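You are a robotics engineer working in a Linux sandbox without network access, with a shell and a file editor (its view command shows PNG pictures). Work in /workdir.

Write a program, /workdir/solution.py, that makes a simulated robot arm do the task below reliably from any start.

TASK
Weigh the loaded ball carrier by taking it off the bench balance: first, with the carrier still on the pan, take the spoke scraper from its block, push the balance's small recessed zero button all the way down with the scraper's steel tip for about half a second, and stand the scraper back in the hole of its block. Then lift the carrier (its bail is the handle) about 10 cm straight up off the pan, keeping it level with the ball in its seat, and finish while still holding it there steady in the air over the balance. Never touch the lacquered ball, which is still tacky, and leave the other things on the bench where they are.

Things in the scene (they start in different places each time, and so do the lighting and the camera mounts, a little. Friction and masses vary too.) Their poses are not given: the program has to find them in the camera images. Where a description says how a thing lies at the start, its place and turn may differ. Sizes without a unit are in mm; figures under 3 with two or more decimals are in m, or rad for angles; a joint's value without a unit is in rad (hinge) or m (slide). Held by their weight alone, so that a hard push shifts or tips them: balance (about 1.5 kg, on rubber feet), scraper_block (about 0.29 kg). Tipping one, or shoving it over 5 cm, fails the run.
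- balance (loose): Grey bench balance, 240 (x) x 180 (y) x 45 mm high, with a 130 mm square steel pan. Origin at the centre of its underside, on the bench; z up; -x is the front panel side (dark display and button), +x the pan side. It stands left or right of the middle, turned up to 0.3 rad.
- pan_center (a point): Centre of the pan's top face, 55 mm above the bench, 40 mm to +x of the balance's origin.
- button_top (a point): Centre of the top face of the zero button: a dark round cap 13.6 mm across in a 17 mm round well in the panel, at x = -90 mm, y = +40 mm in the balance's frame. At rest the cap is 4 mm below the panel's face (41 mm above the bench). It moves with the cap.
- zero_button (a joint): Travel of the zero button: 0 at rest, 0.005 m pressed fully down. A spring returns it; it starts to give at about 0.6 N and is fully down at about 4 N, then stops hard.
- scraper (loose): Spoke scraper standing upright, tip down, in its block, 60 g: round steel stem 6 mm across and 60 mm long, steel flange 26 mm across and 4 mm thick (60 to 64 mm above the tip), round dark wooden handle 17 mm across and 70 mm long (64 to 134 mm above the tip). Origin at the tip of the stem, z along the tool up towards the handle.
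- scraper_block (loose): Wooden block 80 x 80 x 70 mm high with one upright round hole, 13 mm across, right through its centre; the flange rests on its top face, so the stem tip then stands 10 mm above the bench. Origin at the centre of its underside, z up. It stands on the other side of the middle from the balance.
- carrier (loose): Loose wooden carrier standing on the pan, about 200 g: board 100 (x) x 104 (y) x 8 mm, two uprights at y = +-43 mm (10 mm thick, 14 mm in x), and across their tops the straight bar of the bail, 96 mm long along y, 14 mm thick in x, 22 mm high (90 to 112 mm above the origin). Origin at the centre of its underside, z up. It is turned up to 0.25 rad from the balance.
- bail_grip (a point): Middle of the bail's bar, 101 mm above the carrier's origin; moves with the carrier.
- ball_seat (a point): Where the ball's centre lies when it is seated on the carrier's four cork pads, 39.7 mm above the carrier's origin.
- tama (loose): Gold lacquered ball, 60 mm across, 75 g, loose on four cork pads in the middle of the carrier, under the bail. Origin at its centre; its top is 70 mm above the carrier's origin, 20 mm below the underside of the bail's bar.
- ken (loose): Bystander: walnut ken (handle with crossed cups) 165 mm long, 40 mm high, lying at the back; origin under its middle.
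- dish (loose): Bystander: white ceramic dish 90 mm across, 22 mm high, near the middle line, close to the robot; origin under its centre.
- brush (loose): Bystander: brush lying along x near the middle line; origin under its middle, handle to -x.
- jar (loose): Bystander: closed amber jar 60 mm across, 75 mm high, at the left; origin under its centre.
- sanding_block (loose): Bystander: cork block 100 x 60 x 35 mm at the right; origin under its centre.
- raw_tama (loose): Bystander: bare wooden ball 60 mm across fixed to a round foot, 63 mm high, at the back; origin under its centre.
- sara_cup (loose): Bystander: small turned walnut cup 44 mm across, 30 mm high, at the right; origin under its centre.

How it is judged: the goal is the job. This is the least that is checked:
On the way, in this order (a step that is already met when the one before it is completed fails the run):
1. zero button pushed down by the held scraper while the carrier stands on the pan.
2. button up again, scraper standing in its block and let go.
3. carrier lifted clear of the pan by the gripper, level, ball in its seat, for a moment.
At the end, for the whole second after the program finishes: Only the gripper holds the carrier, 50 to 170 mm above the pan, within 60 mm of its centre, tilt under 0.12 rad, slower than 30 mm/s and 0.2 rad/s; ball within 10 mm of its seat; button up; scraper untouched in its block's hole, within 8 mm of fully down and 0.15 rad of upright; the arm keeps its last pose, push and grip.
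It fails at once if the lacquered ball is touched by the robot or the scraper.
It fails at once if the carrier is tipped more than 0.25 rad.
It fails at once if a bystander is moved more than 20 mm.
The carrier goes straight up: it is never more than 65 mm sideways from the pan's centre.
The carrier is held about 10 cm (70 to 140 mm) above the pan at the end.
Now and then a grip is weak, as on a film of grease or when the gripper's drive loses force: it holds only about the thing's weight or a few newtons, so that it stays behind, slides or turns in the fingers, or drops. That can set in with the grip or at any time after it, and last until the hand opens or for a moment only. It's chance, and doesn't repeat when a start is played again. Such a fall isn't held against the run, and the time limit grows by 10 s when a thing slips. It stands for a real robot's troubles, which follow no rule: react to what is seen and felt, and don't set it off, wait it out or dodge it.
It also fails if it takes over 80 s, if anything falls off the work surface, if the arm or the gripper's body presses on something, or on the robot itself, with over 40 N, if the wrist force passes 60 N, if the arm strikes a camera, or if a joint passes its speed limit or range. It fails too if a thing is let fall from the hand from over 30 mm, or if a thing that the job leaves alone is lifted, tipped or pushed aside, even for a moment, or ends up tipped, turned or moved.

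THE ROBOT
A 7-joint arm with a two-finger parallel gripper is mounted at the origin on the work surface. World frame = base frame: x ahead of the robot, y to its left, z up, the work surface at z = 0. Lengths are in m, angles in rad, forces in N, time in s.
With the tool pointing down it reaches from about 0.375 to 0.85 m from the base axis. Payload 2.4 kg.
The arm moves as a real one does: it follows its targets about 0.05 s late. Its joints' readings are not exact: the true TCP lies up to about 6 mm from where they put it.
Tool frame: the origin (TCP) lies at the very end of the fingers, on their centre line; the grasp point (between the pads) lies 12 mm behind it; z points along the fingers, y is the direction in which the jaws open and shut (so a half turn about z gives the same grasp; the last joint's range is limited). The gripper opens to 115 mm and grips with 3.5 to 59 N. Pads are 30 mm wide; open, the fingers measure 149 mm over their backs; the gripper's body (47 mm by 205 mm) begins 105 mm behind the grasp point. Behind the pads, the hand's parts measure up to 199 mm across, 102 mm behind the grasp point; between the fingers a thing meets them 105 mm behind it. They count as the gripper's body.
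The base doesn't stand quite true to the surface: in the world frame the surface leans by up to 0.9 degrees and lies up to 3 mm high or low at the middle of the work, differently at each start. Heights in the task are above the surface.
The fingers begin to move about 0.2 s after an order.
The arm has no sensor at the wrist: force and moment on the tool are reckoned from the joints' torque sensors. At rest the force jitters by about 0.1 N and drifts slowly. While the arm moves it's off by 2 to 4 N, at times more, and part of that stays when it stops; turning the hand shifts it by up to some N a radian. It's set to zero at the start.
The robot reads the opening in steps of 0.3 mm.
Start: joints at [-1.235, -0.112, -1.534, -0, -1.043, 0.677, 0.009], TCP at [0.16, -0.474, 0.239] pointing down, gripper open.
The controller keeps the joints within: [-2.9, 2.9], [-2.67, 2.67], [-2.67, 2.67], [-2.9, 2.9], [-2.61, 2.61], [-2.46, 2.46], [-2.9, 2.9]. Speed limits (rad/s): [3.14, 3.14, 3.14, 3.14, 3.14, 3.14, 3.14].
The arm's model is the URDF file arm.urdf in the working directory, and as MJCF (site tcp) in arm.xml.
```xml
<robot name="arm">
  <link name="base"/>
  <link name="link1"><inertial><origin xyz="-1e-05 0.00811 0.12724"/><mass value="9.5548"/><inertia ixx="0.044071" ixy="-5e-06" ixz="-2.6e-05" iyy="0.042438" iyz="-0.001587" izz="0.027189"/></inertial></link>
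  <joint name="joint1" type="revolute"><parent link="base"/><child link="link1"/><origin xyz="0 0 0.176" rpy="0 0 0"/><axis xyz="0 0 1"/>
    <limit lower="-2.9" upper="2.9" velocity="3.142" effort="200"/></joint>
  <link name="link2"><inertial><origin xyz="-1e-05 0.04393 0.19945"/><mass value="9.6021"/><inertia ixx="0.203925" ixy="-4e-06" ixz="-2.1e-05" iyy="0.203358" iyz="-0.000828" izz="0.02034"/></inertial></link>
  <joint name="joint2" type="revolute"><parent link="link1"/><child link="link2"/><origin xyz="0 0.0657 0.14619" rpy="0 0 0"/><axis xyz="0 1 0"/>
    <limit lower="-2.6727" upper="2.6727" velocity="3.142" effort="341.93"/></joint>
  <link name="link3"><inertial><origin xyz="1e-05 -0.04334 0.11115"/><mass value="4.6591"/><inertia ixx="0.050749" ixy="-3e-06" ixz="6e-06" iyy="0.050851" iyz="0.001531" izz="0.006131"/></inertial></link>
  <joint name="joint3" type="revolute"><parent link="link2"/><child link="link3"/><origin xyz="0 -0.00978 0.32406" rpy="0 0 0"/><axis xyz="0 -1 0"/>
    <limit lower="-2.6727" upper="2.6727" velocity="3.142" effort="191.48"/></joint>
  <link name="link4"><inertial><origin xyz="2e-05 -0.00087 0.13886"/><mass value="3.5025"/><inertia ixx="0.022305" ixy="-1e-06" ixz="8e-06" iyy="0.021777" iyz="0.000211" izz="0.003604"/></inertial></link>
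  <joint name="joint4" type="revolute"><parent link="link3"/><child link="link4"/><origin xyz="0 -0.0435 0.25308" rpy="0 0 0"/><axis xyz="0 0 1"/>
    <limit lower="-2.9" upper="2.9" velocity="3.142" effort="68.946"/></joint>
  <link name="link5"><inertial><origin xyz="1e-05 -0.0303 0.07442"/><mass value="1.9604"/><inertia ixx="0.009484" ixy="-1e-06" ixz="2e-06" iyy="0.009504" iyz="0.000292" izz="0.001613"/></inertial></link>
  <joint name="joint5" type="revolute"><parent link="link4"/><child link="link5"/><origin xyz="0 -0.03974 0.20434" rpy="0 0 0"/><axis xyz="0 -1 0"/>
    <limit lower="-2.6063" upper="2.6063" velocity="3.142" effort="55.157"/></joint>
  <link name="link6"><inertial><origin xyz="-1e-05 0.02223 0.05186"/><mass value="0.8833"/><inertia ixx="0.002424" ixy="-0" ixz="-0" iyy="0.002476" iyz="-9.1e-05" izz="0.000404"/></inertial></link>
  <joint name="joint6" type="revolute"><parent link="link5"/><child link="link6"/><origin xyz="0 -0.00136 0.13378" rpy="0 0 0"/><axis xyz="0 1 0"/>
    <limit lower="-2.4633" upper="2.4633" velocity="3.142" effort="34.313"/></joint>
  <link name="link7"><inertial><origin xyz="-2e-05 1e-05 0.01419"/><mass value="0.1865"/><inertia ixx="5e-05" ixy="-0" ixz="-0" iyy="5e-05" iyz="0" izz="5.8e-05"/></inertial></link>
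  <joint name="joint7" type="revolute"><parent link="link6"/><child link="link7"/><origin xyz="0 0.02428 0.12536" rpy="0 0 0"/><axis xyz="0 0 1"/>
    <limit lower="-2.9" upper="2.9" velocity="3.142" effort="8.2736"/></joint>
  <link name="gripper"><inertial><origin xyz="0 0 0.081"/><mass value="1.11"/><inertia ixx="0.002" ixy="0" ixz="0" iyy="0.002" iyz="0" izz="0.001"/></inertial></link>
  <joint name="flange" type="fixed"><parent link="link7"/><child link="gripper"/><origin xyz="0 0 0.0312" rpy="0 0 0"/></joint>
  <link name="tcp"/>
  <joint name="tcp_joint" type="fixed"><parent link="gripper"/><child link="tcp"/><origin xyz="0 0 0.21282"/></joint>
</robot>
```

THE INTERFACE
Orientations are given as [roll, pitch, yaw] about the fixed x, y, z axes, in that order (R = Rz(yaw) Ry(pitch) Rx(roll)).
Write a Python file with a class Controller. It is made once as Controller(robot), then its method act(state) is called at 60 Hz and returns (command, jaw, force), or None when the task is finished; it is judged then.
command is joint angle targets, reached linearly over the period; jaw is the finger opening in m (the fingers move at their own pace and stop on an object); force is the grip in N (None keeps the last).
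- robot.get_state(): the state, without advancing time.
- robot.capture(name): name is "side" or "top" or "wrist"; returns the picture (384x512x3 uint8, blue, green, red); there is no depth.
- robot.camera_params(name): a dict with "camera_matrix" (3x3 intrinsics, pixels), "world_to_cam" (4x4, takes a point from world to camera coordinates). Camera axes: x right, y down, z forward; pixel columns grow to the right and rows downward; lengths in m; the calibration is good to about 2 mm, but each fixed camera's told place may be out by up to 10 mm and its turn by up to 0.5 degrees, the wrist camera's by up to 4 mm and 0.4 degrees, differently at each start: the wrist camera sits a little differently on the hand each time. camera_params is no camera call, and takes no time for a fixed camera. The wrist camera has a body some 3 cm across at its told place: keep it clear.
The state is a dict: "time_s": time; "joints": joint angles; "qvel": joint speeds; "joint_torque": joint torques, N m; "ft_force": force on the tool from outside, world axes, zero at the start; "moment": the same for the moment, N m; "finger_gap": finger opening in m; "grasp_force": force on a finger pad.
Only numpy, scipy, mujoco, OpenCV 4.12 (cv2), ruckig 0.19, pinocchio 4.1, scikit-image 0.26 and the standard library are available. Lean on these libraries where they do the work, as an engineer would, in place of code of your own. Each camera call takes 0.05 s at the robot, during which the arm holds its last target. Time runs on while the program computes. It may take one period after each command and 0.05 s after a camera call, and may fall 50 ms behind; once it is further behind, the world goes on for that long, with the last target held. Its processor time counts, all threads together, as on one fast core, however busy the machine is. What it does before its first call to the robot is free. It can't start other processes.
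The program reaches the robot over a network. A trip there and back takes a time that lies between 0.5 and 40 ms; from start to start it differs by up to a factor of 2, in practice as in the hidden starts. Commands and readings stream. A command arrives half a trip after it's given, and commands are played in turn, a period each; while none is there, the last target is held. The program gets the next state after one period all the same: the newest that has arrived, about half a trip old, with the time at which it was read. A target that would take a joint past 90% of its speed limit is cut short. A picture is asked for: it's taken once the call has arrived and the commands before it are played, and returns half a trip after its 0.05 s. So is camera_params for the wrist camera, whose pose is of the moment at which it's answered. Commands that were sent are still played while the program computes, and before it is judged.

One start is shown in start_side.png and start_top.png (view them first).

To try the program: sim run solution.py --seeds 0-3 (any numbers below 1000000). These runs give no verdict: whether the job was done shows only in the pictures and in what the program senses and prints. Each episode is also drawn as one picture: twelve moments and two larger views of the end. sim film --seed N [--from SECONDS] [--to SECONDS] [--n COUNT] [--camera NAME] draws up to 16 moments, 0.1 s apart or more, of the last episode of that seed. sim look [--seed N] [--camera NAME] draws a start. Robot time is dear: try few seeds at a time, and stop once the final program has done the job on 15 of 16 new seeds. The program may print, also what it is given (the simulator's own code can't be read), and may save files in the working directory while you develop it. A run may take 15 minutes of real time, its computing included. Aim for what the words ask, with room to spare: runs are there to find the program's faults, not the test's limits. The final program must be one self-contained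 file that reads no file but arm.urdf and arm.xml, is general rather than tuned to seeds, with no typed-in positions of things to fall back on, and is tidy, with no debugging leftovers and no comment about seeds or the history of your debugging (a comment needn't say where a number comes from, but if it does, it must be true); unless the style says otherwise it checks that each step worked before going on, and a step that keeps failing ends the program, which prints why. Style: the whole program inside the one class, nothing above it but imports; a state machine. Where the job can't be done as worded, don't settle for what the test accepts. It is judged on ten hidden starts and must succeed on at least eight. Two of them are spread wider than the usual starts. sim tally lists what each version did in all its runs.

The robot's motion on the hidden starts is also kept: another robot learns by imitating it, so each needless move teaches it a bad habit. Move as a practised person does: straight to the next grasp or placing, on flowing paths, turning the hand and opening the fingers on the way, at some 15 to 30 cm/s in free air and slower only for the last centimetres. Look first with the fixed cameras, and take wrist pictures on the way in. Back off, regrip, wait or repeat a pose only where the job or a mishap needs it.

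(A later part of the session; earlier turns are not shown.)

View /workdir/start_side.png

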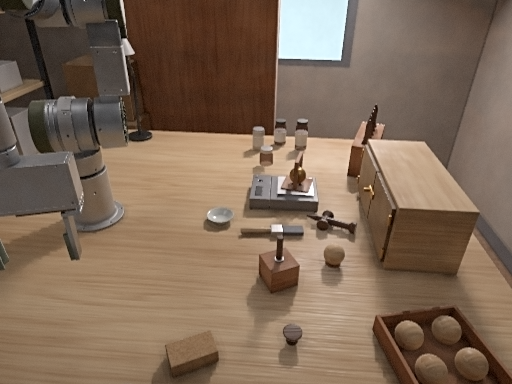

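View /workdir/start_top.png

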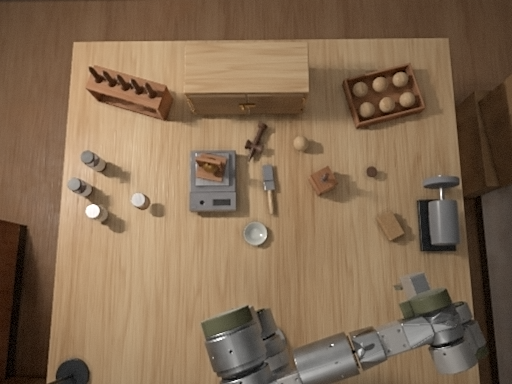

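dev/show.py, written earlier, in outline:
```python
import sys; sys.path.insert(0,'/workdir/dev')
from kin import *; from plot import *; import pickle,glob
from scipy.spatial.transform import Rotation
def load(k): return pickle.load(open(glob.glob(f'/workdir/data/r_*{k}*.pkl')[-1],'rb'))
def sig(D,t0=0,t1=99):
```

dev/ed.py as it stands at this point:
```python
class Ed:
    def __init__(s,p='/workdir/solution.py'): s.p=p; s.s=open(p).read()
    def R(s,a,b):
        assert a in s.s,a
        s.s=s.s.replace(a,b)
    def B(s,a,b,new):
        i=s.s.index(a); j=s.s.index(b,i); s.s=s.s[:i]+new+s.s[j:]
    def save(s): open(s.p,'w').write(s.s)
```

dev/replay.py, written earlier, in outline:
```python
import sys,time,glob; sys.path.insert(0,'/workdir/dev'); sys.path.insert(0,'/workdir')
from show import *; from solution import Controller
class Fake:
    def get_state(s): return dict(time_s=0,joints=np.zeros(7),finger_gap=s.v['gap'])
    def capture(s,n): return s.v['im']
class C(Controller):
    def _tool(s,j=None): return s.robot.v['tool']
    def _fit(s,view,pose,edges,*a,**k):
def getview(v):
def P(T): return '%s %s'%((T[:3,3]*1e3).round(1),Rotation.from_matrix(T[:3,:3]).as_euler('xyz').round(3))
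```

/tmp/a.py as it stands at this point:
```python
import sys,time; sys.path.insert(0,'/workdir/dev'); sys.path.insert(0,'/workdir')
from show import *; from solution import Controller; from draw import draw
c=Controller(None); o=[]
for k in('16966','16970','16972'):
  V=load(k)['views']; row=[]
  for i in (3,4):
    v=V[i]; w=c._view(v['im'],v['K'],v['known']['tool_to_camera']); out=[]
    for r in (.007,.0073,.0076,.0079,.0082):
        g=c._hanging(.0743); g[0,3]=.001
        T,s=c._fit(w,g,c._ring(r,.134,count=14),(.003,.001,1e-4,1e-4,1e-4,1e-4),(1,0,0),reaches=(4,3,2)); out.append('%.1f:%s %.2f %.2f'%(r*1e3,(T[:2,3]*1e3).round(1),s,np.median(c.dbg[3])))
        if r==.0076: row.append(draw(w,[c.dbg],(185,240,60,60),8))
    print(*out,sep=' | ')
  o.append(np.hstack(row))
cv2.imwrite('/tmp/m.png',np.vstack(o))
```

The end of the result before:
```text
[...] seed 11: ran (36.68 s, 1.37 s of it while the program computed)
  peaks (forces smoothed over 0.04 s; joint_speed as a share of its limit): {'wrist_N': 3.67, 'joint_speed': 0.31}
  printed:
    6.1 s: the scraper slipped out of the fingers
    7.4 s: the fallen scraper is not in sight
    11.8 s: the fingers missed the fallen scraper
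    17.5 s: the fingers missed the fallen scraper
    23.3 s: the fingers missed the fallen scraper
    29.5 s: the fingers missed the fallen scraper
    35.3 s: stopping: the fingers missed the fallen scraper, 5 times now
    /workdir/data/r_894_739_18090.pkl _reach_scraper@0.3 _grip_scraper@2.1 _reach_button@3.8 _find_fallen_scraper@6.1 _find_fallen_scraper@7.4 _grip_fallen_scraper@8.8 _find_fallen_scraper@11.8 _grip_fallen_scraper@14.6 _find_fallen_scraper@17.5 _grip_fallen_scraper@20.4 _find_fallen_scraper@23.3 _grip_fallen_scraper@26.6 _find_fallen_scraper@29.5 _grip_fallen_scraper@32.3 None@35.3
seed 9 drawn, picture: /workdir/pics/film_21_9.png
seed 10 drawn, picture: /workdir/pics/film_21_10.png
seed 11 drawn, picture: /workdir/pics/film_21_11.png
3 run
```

```bash
cd /workdir; python - <<'E'
import sys; sys.path.insert(0,'/workdir/dev')
from show import *
a=load('18111'); b=load('18083'); c=load('18090')
cv2.imwrite('/tmp/v.png',np.vstack([views(a,box=(0,0,512,384),k=1,n=4,sel=range(4,12)),views(b,box=(0,0,512,384),k=1,n=4,sel=[3,5,6,7,8,9,10,11]),views(c,box=(0,0,512,384),k=1,n=4,sel=range(3,7))]))
cv2.imwrite('/tmp/m.png',views(a,sel=range(12,30)))
cv2.imwrite('/tmp/s.png',np.vstack([sig(a,7,30),sig(a,30,50)]))
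E
```

View /tmp/v.png

View /tmp/m.png

View /tmp/s.png

```text
4 9.2 _find_fallen_scraper _fit_whole_scraper [526.3 -68.9  13.9] [ 3.139  1.511 -0.745] 0.5
4 9.2 _find_fallen_scraper _fit_whole_scraper [385.9  59.8  13.8] [-3.141  1.504  2.402] 0.7
5 13.9 _grip_fallen_scraper _fit_whole_scraper [388.7  60.2  18.9] [-3.115  1.549  2.441] 0.73
6 20.4 _reach_block _fit_whole_scraper [-95.9  -0.2  59.9] [-3.141 -1.099  0.   ] 0.84
6 20.4 _reach_block _fit_block [490.4 268.1  -3.2] [0.003 0.003 0.425] 1.0
6 20.4 _reach_block _see_hole [491.5 269.3  -3.2] [0.003 0.003 0.425] 1.0
7 22.5 _reach_block _fit_whole_scraper [-95.9  -0.2  61.2] [-3.139 -1.106  0.   ] 0.84
7 22.5 _reach_block _fit_block [490.9 267.6  -3. ] [0.005 0.007 0.425] 1.0
7 22.5 _reach_block _see_hole [491.7 269.   -3. ] [0.005 0.007 0.425] 0.88
8 29.8 _reach_scraper _fit_block [490.  268.   -1.6] [-0.     0.     0.425] 0.81
8 29.8 _reach_scraper _see_standing_scraper [489.1 272.1   8.4] [-0.     0.     0.425] 1.0
8 29.8 _reach_scraper _see_standing_scraper [489.3 272.3   8.3] [-0.001  0.008  0.425] 0.9
9 34.3 _reach_button _fit_hanging_scraper [-0.4 -0.2 74.4] [-3.138 -0.006 -0.   ] 0.84
9 34.3 _reach_button _fit_balance [ 594.5 -164.3   -3.8] [-0.002  0.005  0.17 ] 1.0
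10 36.1 _press_button _fit_hanging_scraper [-2.1 -0.1 74.4] [-3.142 -0.021 -0.   ] 0.62
11 38.7 _reach_block _fit_hanging_scraper [ 1.3  0.  92.1] [-3.14  -0.058 -0.   ] 0.74
11 38.7 _reach_block _fit_block [488.6 269.1  -1.6] [-0.001 -0.     0.405] 0.73
11 38.7 _reach_block _fit_block [488.7 269.1  -1.5] [-0.001 -0.001  0.404] 0.8
11 38.7 _reach_block _see_hole [489.2 269.4  -1.5] [-0.001 -0.001  0.404] 0.8
3 7.8 _find_fallen_scraper _fit_whole_scraper [544.5 -56.4  11.1] [ 3.139  1.495 -1.479] 0.7
3 7.8 _find_fallen_scraper _fit_whole_scraper [525.1 138.2  11.1] [-3.137  1.529  1.677] 0.53
5 9.4 _find_fallen_scraper _fit_whole_scraper [544.2 -57.   10.7] [ 3.141  1.509 -1.483] 1.0
5 9.4 _find_fallen_scraper _fit_whole_scraper [526.5 141.9  10.5] [-3.139  1.511  1.663] 0.52
6 9.6 _find_fallen_scraper _fit_whole_scraper [544.1 -57.2  10.7] [ 3.141  1.509 -1.482] 1.0
6 9.6 _find_fallen_scraper _fit_whole_scraper [525.5 141.9  10.5] [-3.139  1.51   1.67 ] 0.56
7 12.3 _grip_fallen_scraper _fit_whole_scraper [544.  -56.5  11.3] [-3.138  1.511 -1.479] 0.77
8 18.7 _reach_block _fit_whole_scraper [-90.9   1.5  41.1] [-3.141 -1.075 -0.   ] 0.32
8 18.7 _reach_block _fit_block [ 606.8 -236.6   -1.8] [ 0.003 -0.002  0.335] 0.91
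8 18.7 _reach_block _see_hole [ 607.2 -236.5   -1.8] [ 0.003 -0.002  0.335] 0.5
9 20.3 _reach_block _fit_whole_scraper [-87.6   1.5  39.9] [-3.14  -0.988 -0.   ] 0.47
9 20.3 _reach_block _fit_block [ 607.2 -236.3   -1.7] [ 0.004 -0.005  0.334] 0.92
9 20.3 _reach_block _see_hole [ 607.  -236.4   -1.7] [ 0.004 -0.005  0.334] 0.62
10 22.1 _reach_block _fit_whole_scraper [-90.5   1.4  41.4] [-3.141 -1.066 -0.   ] 0.37
10 22.1 _reach_block _fit_block [ 606.9 -236.2   -1.7] [ 0.006 -0.009  0.336] 1.0
10 22.1 _reach_block _see_hole [ 607.3 -236.    -1.7] [ 0.006 -0.009  0.336] 0.5
11 23.9 _reach_block _fit_whole_scraper [-87.9   1.5  40.6] [-3.14  -0.993 -0.   ] 0.5
11 23.9 _reach_block _fit_block [ 607.3 -236.6   -1.8] [ 0.006 -0.01   0.332] 1.0
11 23.9 _reach_block _see_hole [ 607.3 -236.4   -1.8] [ 0.006 -0.01   0.332] 0.62
3 7.4 _find_fallen_scraper _fit_whole_scraper [ 445.2 -125.    13.1] [-3.138  1.518 -1.478] 0.5
3 7.4 _find_fallen_scraper _fit_whole_scraper [409.6  64.5  13.6] [3.097 1.534 1.795] 0.53
4 8.6 _find_fallen_scraper _fit_whole_scraper [ 466.7 -122.8   12.9] [ 3.138  1.511 -1.359] 0.8
4 8.6 _find_fallen_scraper _fit_whole_scraper [420.5  70.5  13.1] [-3.139  1.511  1.743] 0.59
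5 8.8 _find_fallen_scraper _fit_whole_scraper [ 466.5 -123.1   12.9] [ 3.14   1.51  -1.357] 0.7
5 8.8 _find_fallen_scraper _fit_whole_scraper [413.4  71.9  12.8] [3.14  1.506 1.888] 0.38
6 11.8 _grip_fallen_scraper _fit_whole_scraper [ 463.  -122.7   11.6] [-3.129  1.539 -1.363] 0.4
12 40.8 _stand_scraper _see_standing_scraper [489.1 271.2   8.4] [-0.001 -0.001  0.404] 0.88
12 40.8 _stand_scraper _see_standing_scraper [489.  271.2   8.3] [0.003 0.011 0.404] 0.7
13 43.4 _reach_bail _fit_balance [ 593.5 -164.5   -3.2] [0.004 0.011 0.171] 0.96
13 43.4 _reach_bail _fit_carrier [ 632.4 -158.9   51.2] [-0.    0.   -0.08] 0.95
13 43.4 _reach_bail _fit_carrier [ 633.8 -158.3   50.1] [-0.003  0.002 -0.094] 0.73
14 44.9 _grip_bail _fit_carrier [ 632.3 -158.    50.3] [-0.003  0.002 -0.094] 1.0
14 44.9 _grip_bail _fit_carrier [ 632.8 -156.9   47.1] [-0.002  0.001 -0.071] 0.95
15 46.6 _reach_bail _fit_balance [ 593.  -164.4   -3.5] [0.004 0.014 0.17 ] 0.96
15 46.6 _reach_bail _fit_carrier [ 631.3 -158.3   50.8] [-0.     0.    -0.094] 0.86
15 46.6 _reach_bail _fit_carrier [ 631.7 -158.    50.5] [-0.003  0.016 -0.096] 0.68
16 48.0 _grip_bail _fit_carrier [ 631.3 -158.    50.6] [-0.003  0.016 -0.1  ] 1.0
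16 48.0 _grip_bail _fit_carrier [ 631.8 -156.9   47.4] [-0.001  0.003 -0.077] 0.95
17 49.4 _hold_carrier _fit_carrier [ 631.6 -157.5  148.8] [-0.001  0.004 -0.096] 1.0
17 49.4 _hold_carrier _fit_carrier [ 631.6 -157.7  149.6] [-0.006  0.008 -0.097] 0.95
17 49.4 _hold_carrier _fit_carrier [ 631.3 -157.2  144.8] [-0.002  0.004 -0.093] 0.78
17 49.4 _hold_carrier _fit_carrier [ 631.6 -157.7  149.4] [-0.006  0.008 -0.096] 0.9
18 49.7 _hold_carrier _fit_carrier [ 631.6 -157.5  148.8] [-0.001  0.004 -0.096] 1.0
18 49.7 _hold_carrier _fit_carrier [ 631.7 -157.7  149.5] [-0.006  0.008 -0.097] 0.9
18 49.7 _hold_carrier _fit_carrier [ 631.4 -157.2  144.9] [-0.002  0.004 -0.092] 0.78
18 49.7 _hold_carrier _fit_carrier [ 631.7 -157.7  149.3] [-0.006  0.008 -0.096] 0.9
18 49.7 _hold_carrier _ball_seated [ 632.7 -157.5  189. ] [ 0.273 -0.088 -0.012] 0.38
```

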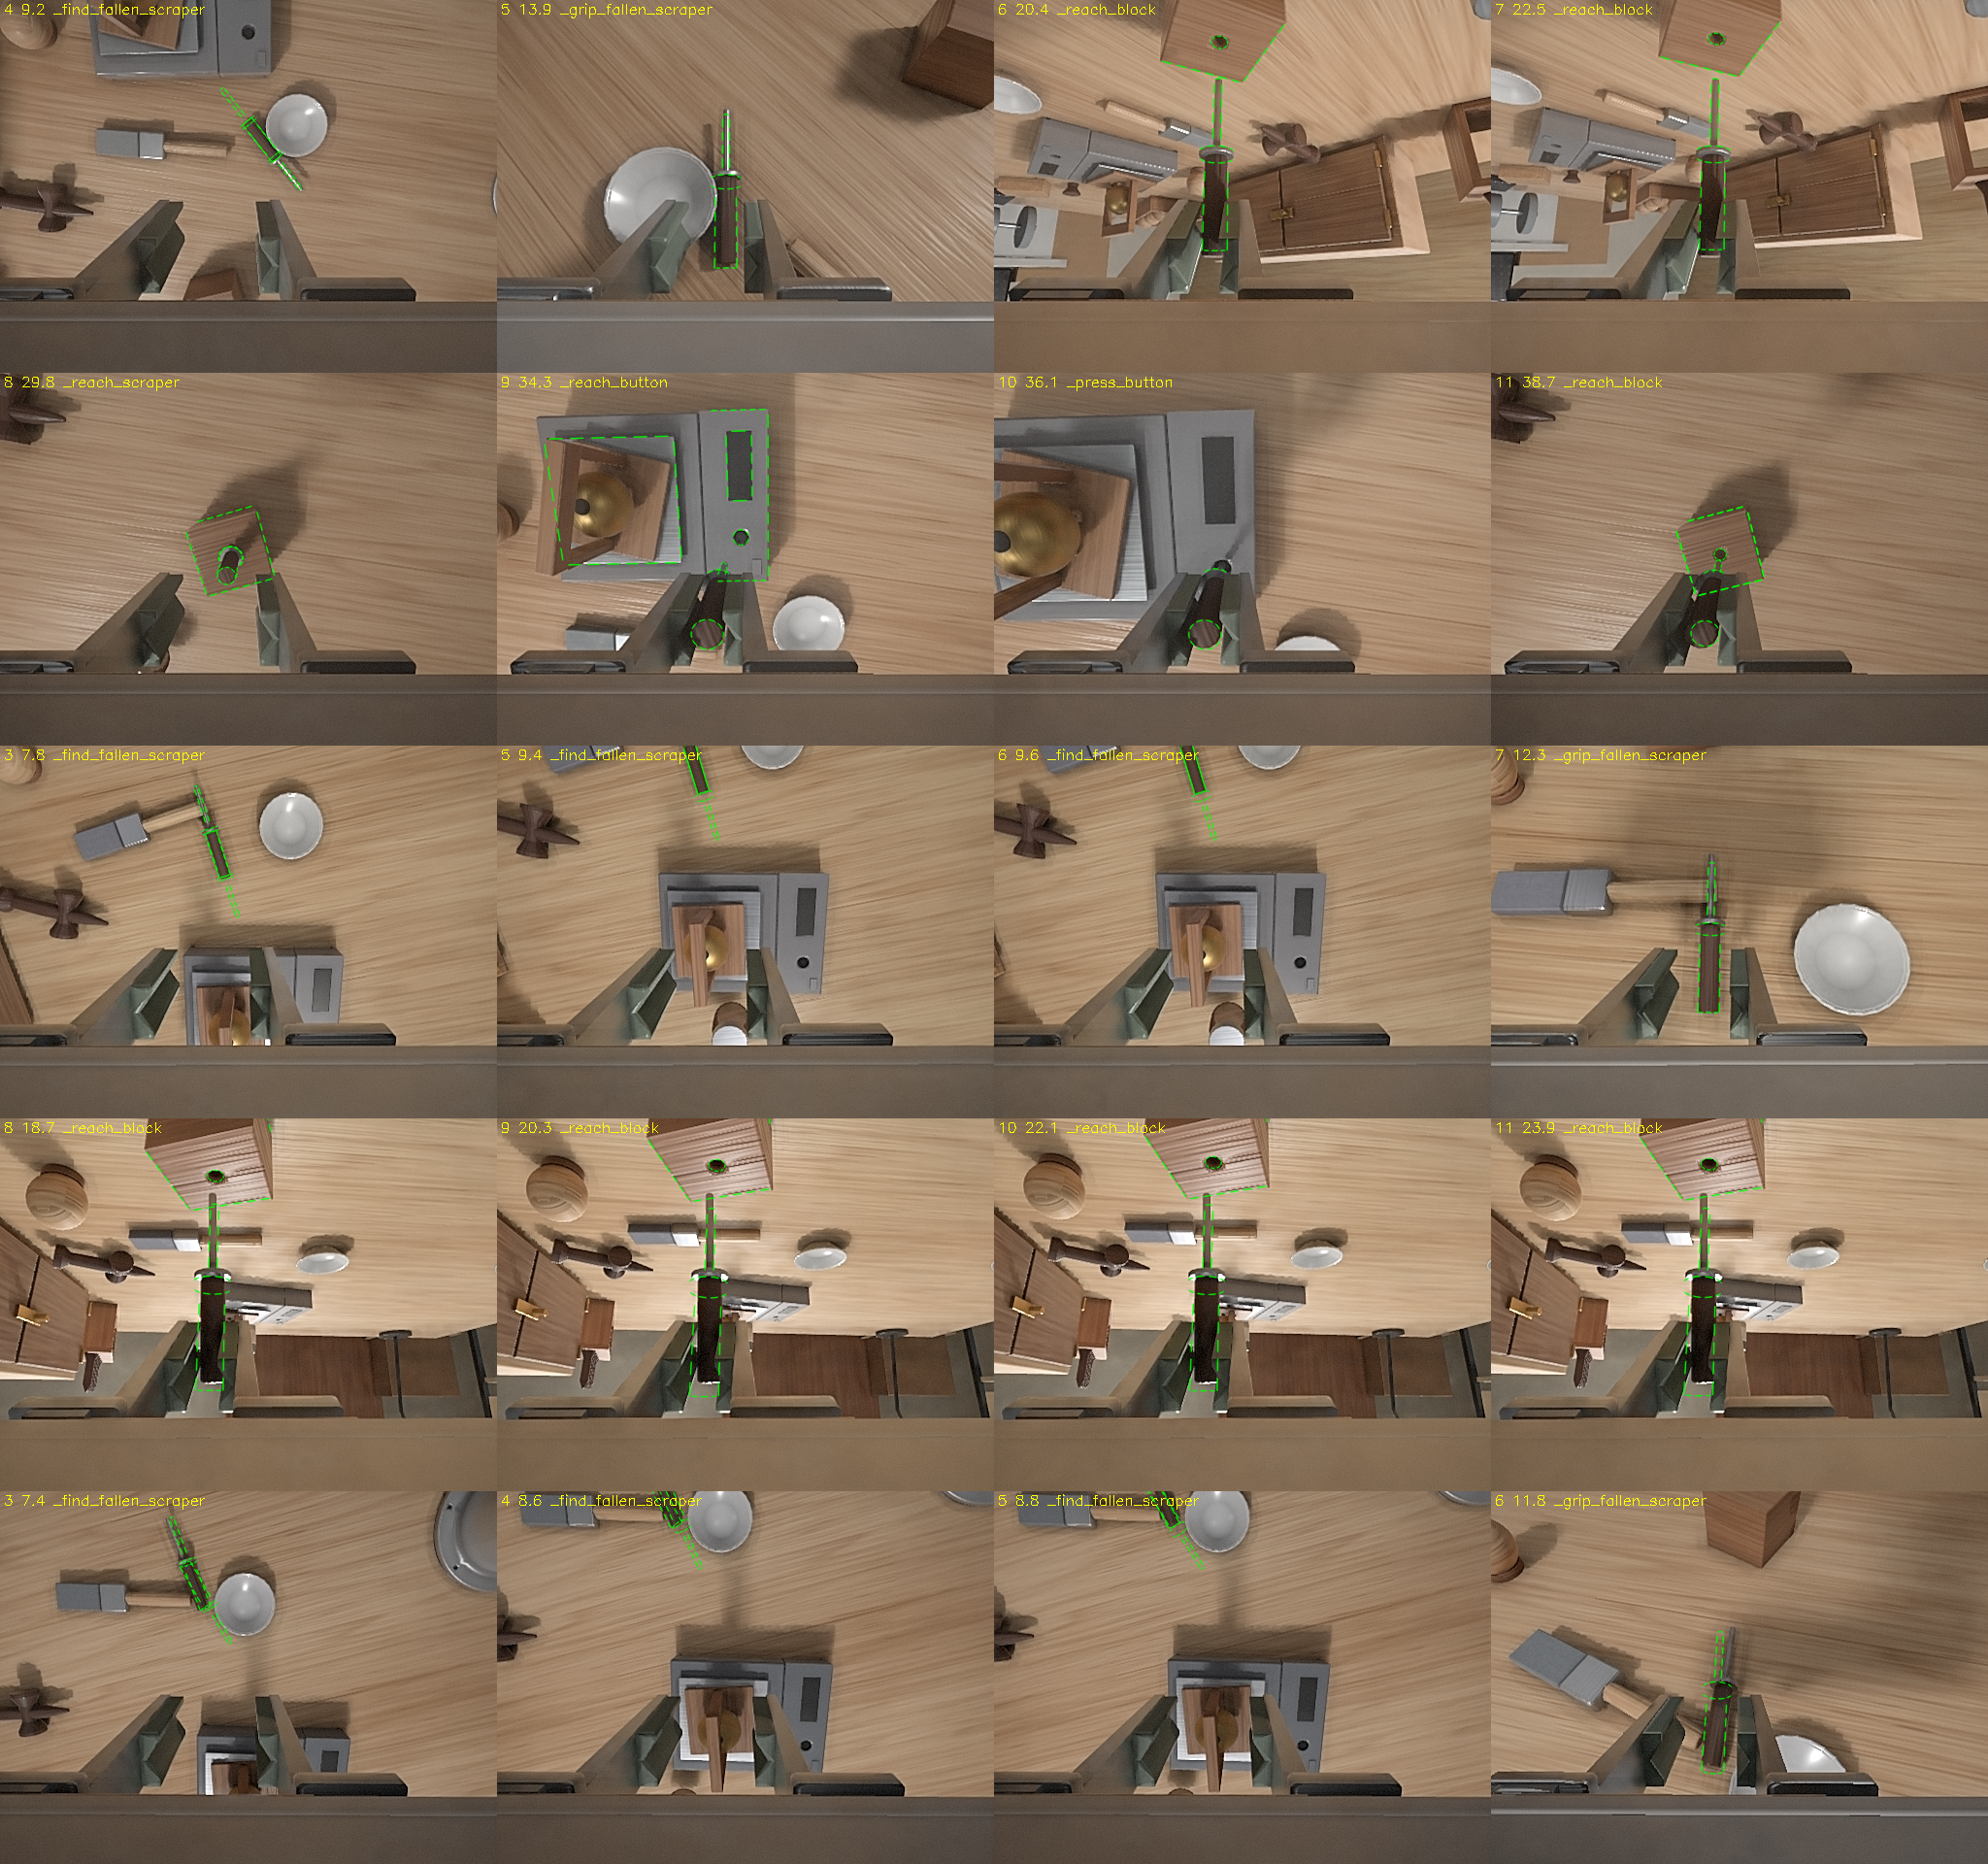

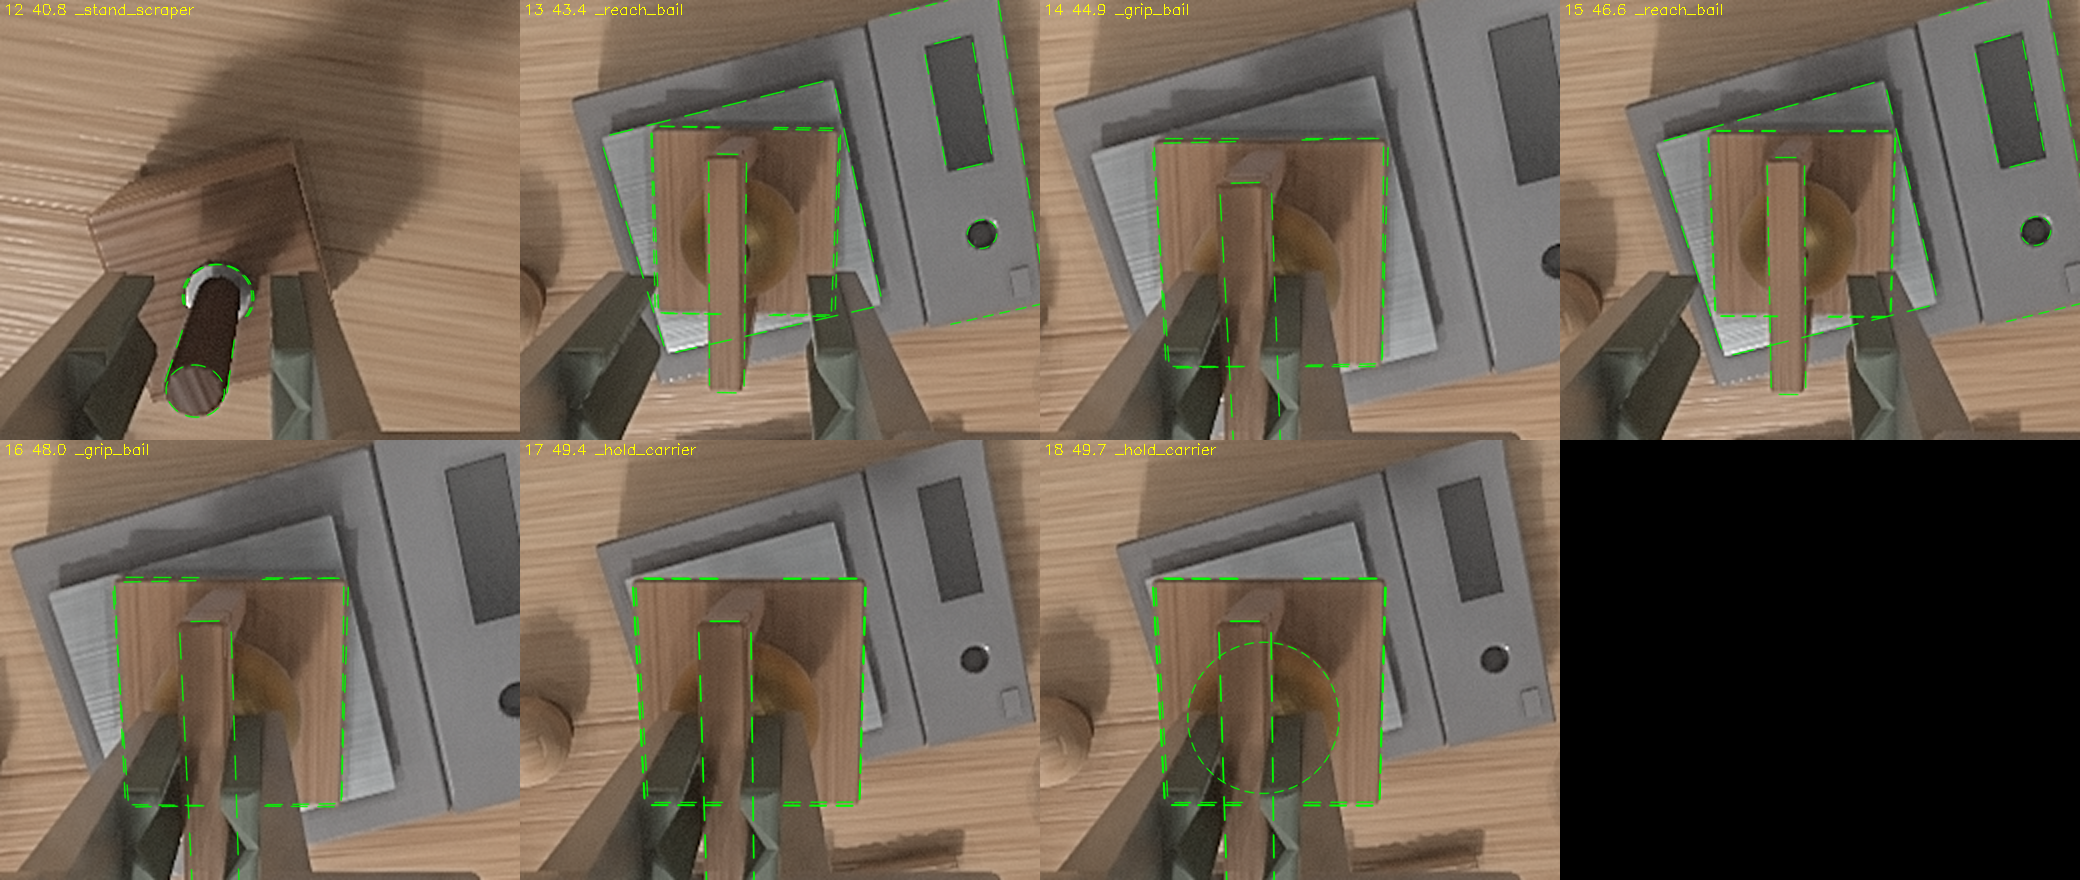

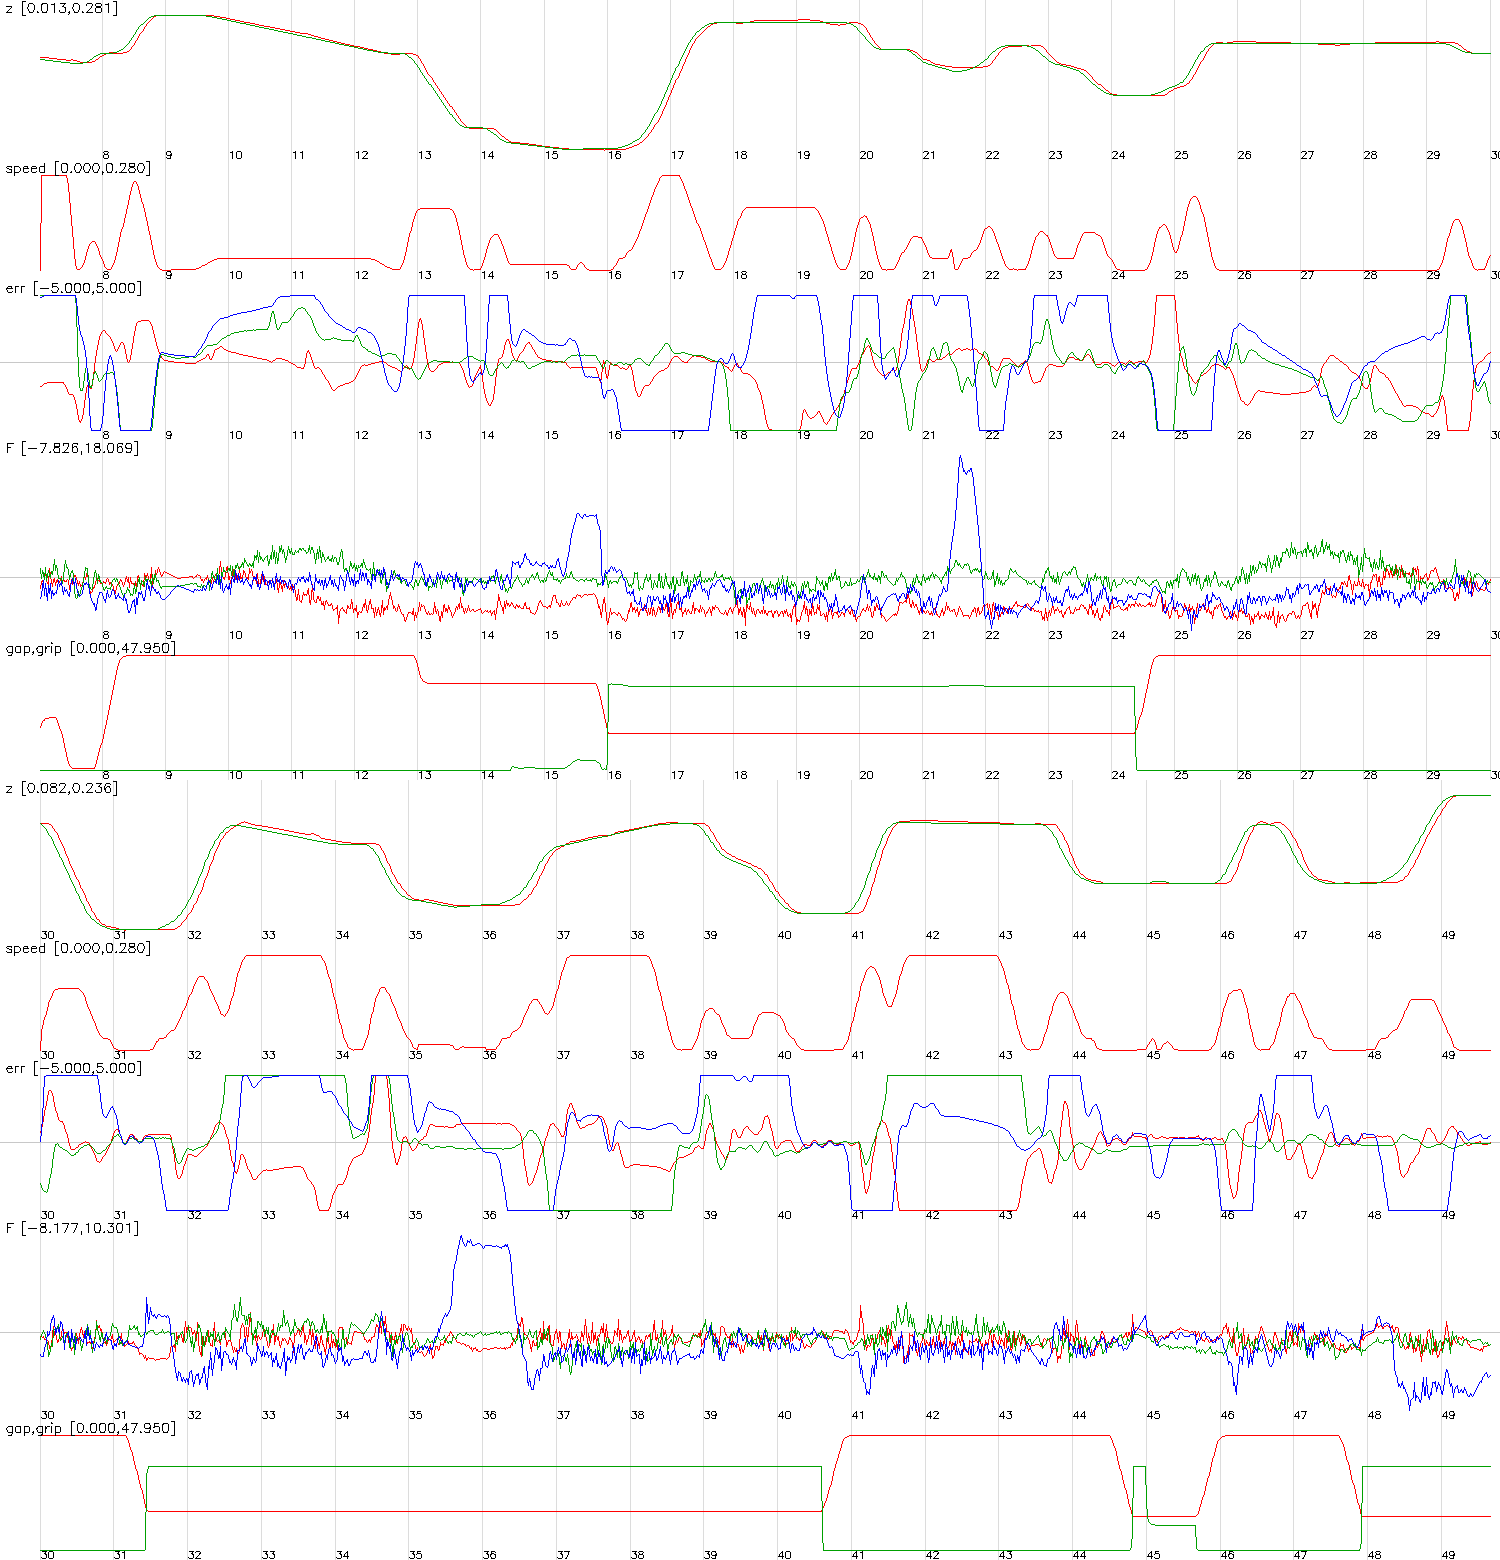

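```bash
cd /workdir; python - <<'E'
import sys; sys.path.insert(0,'/workdir/dev')
from ed import *
e=Ed()
# in-hand: the handle's end decides whether anything slid
e.B("        # A small slide cannot","    # -----",'''        guess = self._turned(xs[i], reaches[k], np.arcsin((xs[i] - xs[j]) / self.END))

        # Distance from the camera is unsure: believe in a slide only if the handle's end has moved in the
        # picture too. Only pressing can push the scraper up.
        ends = self._project(view, [self._apply(pose, [0, 0, self.END]) for pose in (guess, self.held)])
        slide = reaches[k] - self.held[2, 3]
        slid = np.linalg.norm(ends[0] - ends[1]) > 5.5 and (slide > 0.004 or (pressing and slide < -0.004))
        if not slid:
            if pressing:
                return self.held, 1.0
            k = np.abs(reaches - self.held[2, 3]).argmin()
            i, j = np.unravel_index(score[..., k].argmax(), score.shape[:2])
            guess = self._turned(xs[i], self.held[2, 3], np.arcsin((xs[i] - xs[j]) / self.END))
        return self._fit(view, guess, np.concatenate(parts[1:] if pressing else parts),
                         (0.002, 0.0004, 0.002 if slid else 1e-4, 0.003, 0.015, 1e-4), (1, 0.3, 0), reaches=(2, 2))

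''')
e.R("score.shape)\n\n        guess","score.shape)\n        guess")
e.B("    def _hanging(","    def _slanted",'''    def _turned(self, aside, reach, turn):
        """Pose in the tool frame of a gripped scraper: its tip `aside` and `reach` beyond the fingertips."""
        return self._pose([aside, 0, reach], Rotation.from_euler("xy", [np.pi, turn]).as_matrix())

''')
e.R("self._hanging(self._tool()[2, 3] - self.scraper[2, 3])","self._turned(0.0, self._tool()[2, 3] - self.scraper[2, 3], 0.0)")
e.R("self._moved(self._hanging(seen[2, 3]), [seen[0, 3], 0, 0, 0, np.arctan2(-seen[0, 2], -seen[2, 2]), 0])","self._turned(seen[0, 3], seen[2, 3], np.arctan2(-seen[0, 2], -seen[2, 2]))")
e.R("local = SimpleNamespace(maps=view.maps, hidden=view.hidden, projection=view.projection @ view.tool,\n                                eye=","local = SimpleNamespace(maps=view.maps, hidden=np.zeros_like(view.hidden),\n                                projection=view.projection @ view.tool,\n                                eye=")
e.R("(0.004, 0.0005, 0.004, 0.003, 0.05, 0.003))","(0.005, 0.0005, 0.005, 0.003, 0.05, 0.003))")
# multi-start side fit
e.B("    def _fit_whole_scraper","        eye = self",'''    def _fit_whole_scraper(self, view, guess, spread):
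        """The scraper seen from the side, from guesses scattered round `guess` by `spread`."""
''')
e.R("        return self._fit(view, guess, np.concatenate(edges), spread, (1, 0.5, 0), reaches=(8, 5, 3, 2))","""        edges, middle = np.concatenate(edges), self._frame([0, 0, self.LYING_HOLD])
        scatter = np.r_[np.zeros((1, 6)), np.random.default_rng(0).normal(size=(24, 6))] * spread
        pose, share = max((self._fit(view, self._moved(guess @ middle, twist), edges - middle[:3, 3], spread,
                                     (1, 0.5, 0), reaches=(6, 4, 2, 2)) for twist in scatter), key=lambda fit: fit[1])
        return pose @ np.linalg.inv(middle), share""")
e.R("(0.01, 0.01, 0.0015, 0.02, 0.02, 0.1))","(0.005, 0.005, 0.003, 0.04, 0.04, 0.08))")
e.R("(0.005, 0.005, 0.004, 0.03, 0.03, 0.05))","(0.004, 0.004, 0.004, 0.05, 0.05, 0.06))")
e.B("    def _ball_seated","    # -----",'''    def _ball_seated(self, view, carrier):
        """Whether the ball's place is yellower than the board round it."""
        seat = self._apply(carrier, self.BALL_SEAT)
        facing = self._pose(seat, Rotation.align_vectors(view.eye - seat, [0, 0, 1])[0].as_matrix())
        ball, board, bail = (np.zeros_like(view.hidden) for _ in range(3))
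        self._paint(view, ball, self._apply(facing, self._ring(self.BALL_R - 0.003, 0.0)), 0)
        self._paint(view, board, self._apply(carrier, self._corners((-0.045, 0.045), (-0.045, 0.045), (0.008,))), 0)
        self._paint(view, bail, self._bail_hull(carrier), 1)
        yellowness = view.maps[..., self.WARMTH] - 2 * view.maps[..., self.REDNESS]
        seen = (view.hidden == 0) & (bail == 0)
        ball, board = yellowness[seen & (ball > 0)], yellowness[seen & (board > ball)]
        self.dbg = np.median(ball) - np.median(board)
        return min(len(ball), len(board)) > 20 and np.median(ball) - np.median(board) > 0.1

''')
e.save()
e=Ed('/workdir/dev/replay.py'); e.R("(0.005, 0.005, 0.004, 0.03, 0.03, 0.05))[1]","(0.004, 0.004, 0.004, 0.05, 0.05, 0.06)); r=P(r[0]),r[1]"); e.save()
E
cat > /tmp/a.py <<'E'
import sys; sys.path.insert(0,'/workdir/dev')
from replay import *
for f in sorted(glob.glob('/workdir/data/r_*'),key=lambda f:f[-9:]):
    D=pickle.load(open(f,'rb')); out=[]; ref=None
    for v in D['views']:
        if v['tool'] is None: continue
        st=v['state']; c,w=getview(v)
        if st=='_press_button':
            h=c.held.copy(); c._see_held_scraper(w,True); b,sh=c._fit_balance(w,c.balance,c.carrier); tip=(w.tool@c.held)[:3,3]
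            out.append('press off %s old %.1f sh %.2f'%(((c._apply(b,c.BUTTON)-tip)*1e3).round(1),(c._apply(c.balance,c.BUTTON)-tip)[2]*1e3,sh))
        if st=='_reach_bail':
            c._see_balance(w); c._see_carrier(w); c._ball_seated(w,c.carrier); out.append('ball %.2f'%c.dbg)
        if st in('_grip_bail','_hold_carrier','_lift_carrier'):
            if st=='_grip_bail': ref=np.linalg.inv(w.tool)@c.carrier
            g=w.tool@ref; r=[]
            board=c._outline(w,g,c.BOARD); board=board[np.abs(board[:,:,0]).min(1)>.01]
            r.append(c._fit_carrier(w,g,.004,.03)[0])
            r.append(c._fit(w,g,board,(.002,.002,.01,.005,.005,.02),(0,1,0),signed=True,reaches=(8,4,3))[0])
            r.append(c._fit(w,r[-1],board,(.002,.002,.01,.005,.005,.02),(1,1,0),reaches=(2,2))[0])
            c._ball_seated(w,r[0]); out.append('%s %s b%.2f'%(st[1:5],np.array([(np.linalg.inv(w.tool)@T)[2,3]*1e3 for T in r]).round(1),c.dbg))
        if st in('_reach_block','_reach_button'):
            c._see_held_scraper(w); out.append('held '+P(c.held)+' %.2f'%max(x[2] for x in c.fits))
        if st=='_grip_fallen_scraper':
            T,sh=c._fit_whole_scraper(w,c.scraper,(0.004, 0.004, 0.004, 0.05, 0.05, 0.06)); out.append('lying '+P(T)+' %.2f'%sh)
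    print(f[-17:-4],*out,sep='\n    ')
E
OMP_NUM_THREADS=1 python /tmp/a.py
```

```text
989_660_16849
358_943_16853
358_943_16966
    held [ 3.  0. 74.] [-3.139  0.006  0.   ] 0.79
    press off [-0.4 -0.6  9.3] old 10.4 sh 1.00
    held [ 3.4  0.2 74. ] [-3.14   0.009  0.   ] 0.84
    held [ 3.   0.2 74. ] [-3.139  0.005 -0.   ] 0.74
    held [ 2.9  0.1 74. ] [-3.139  0.003 -0.   ] 0.74
    held [ 2.9  0.2 74. ] [-3.139  0.004 -0.   ] 0.74
    held [ 2.9  0.2 74. ] [-3.139  0.005 -0.   ] 0.79
989_660_16970
    held [-1.  0. 74.] [ 3.141 -0.001  0.   ] 0.74
    press off [-1.4  0.5  8.4] old 6.5 sh 0.91
    held [-0.6  0.  74. ] [ 3.141  0.001 -0.   ] 0.84
    ball 0.59
    grip [84.3 84.7 84.3] b0.60
    lift [84.9 85.9 84.9] b0.68
739_832_16972
    held [-3.8 -0.1 74. ] [-3.14 -0.03 -0.  ] 0.74
    press off [-0.7 -1.1  8.9] old 9.0 sh 0.97
    held [-0.6 -0.2 74. ] [-3.139 -0.006 -0.   ] 0.89
    ball 0.51
    grip [86.7 84.4 86.6] b0.49
    lift [84.8 83.6 84.4] b0.53
643_841_17605
    held [-1.   0.3 74.4] [-3.141 -0.004 -0.   ] 0.68
    press off [-0.1 -0.5  7.5] old 8.0 sh 0.97
    held [-2.1  0.1 68.8] [-3.141  0.009  0.   ] 0.84
    ball 0.62
    grip [87.3 87.1 87.7] b0.65
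    hold [87.3 89.  87.3] b0.70
    hold [87.3 89.1 87.4] b0.70
670_867_17605
    held [-1.4  0.1 74.4] [-3.137 -0.001 -0.   ] 0.68
    press off [ 0.5 -1.   9.5] old 9.9 sh 0.97
    held [-0.6  0.3 74.4] [-3.138  0.005  0.   ] 0.58
    ball 0.58
    grip [85.6 87.1 86. ] b0.56
    hold [86.7 87.  86.5] b0.60
    hold [86.7 87.  86.4] b0.61
772_922_17606
    held [-1.3  0.1 74.5] [-3.139  0.001 -0.   ] 0.79
    press off [ 0.6 -1.   9.7] old 10.3 sh 1.00
    held [-0.9  0.1 74.5] [-3.139  0.004 -0.   ] 0.74
    ball 0.48
    grip [86.6 88.4 86.4] b0.50
    hold [90.5 89.1 90.8] b0.55
    hold [90.1 89.1 90.8] b0.54
413_754_17607
    held [-1.6 -0.4 74.5] [ 3.138  0.011 -0.   ] 0.79
    press off [-1.1 -0.1  8. ] old 7.6 sh 0.94
    held [-0.3  0.  81. ] [-3.141 -0.006 -0.   ] 0.84
    ball 0.63
    grip [88.9 84.1 88.3] b0.60
    hold [85.9 86.3 86.1] b0.68
    hold [86.  86.2 86.1] b0.68
245_999_17670
782_655_17675
782_655_18083
    lying [546.3 -56.4 -14. ] [-0.284  1.441  1.39 ] 0.87
    held [-99.6   2.7  46. ] [ 3.141 -1.204 -0.008] 0.77
    held [-99.5   2.7  45.5] [ 3.141 -1.198 -0.008] 0.80
    held [-99.9   2.7  45.1] [ 3.141 -1.209 -0.009] 0.83
    held [-99.8   2.9  46.6] [ 3.141 -1.208 -0.009] 0.77
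    held [-99.5   2.7  45.8] [ 3.14  -1.198 -0.008] 0.83
894_739_18090
    lying [ 456.  -124.6   13.2] [-2.203  1.492 -0.462] 0.62
    lying [ 456.1 -125.6   12. ] [-3.036  1.513 -1.298] 0.62
    lying [ 458.2 -120.6    2.2] [-0.81   1.555  0.91 ] 0.64
    lying [ 460.4 -128.9   -8.8] [-0.054  1.478  1.746] 0.67
    lying [ 462.7 -128.4   -8. ] [-0.038  1.477  1.781] 0.64
245_999_18111
    lying [385.1  61.6  -6. ] [-0.349  1.497 -1.067] 0.80
    held [-89.7   0.1  65. ] [-3.136 -1.045 -0.002] 0.77
    held [-88.2   0.4  68.2] [ 3.141 -1.07   0.008] 0.77
    held [-0.4 -0.2 74.4] [-3.138 -0.006 -0.   ] 0.84
    press off [-1.3  0.8  5.1] old 5.7 sh 1.00
    held [-0.  -0.2 74.4] [-3.139 -0.001 -0.   ] 0.74
    ball 0.36
    grip [88.7 85.5 84.2] b0.40
    ball 0.36
    grip [88.7 85.6 85. ] b0.39
    hold [86.5 86.7 86.3] b0.43
    hold [86.6 86.8 86.5] b0.43
```

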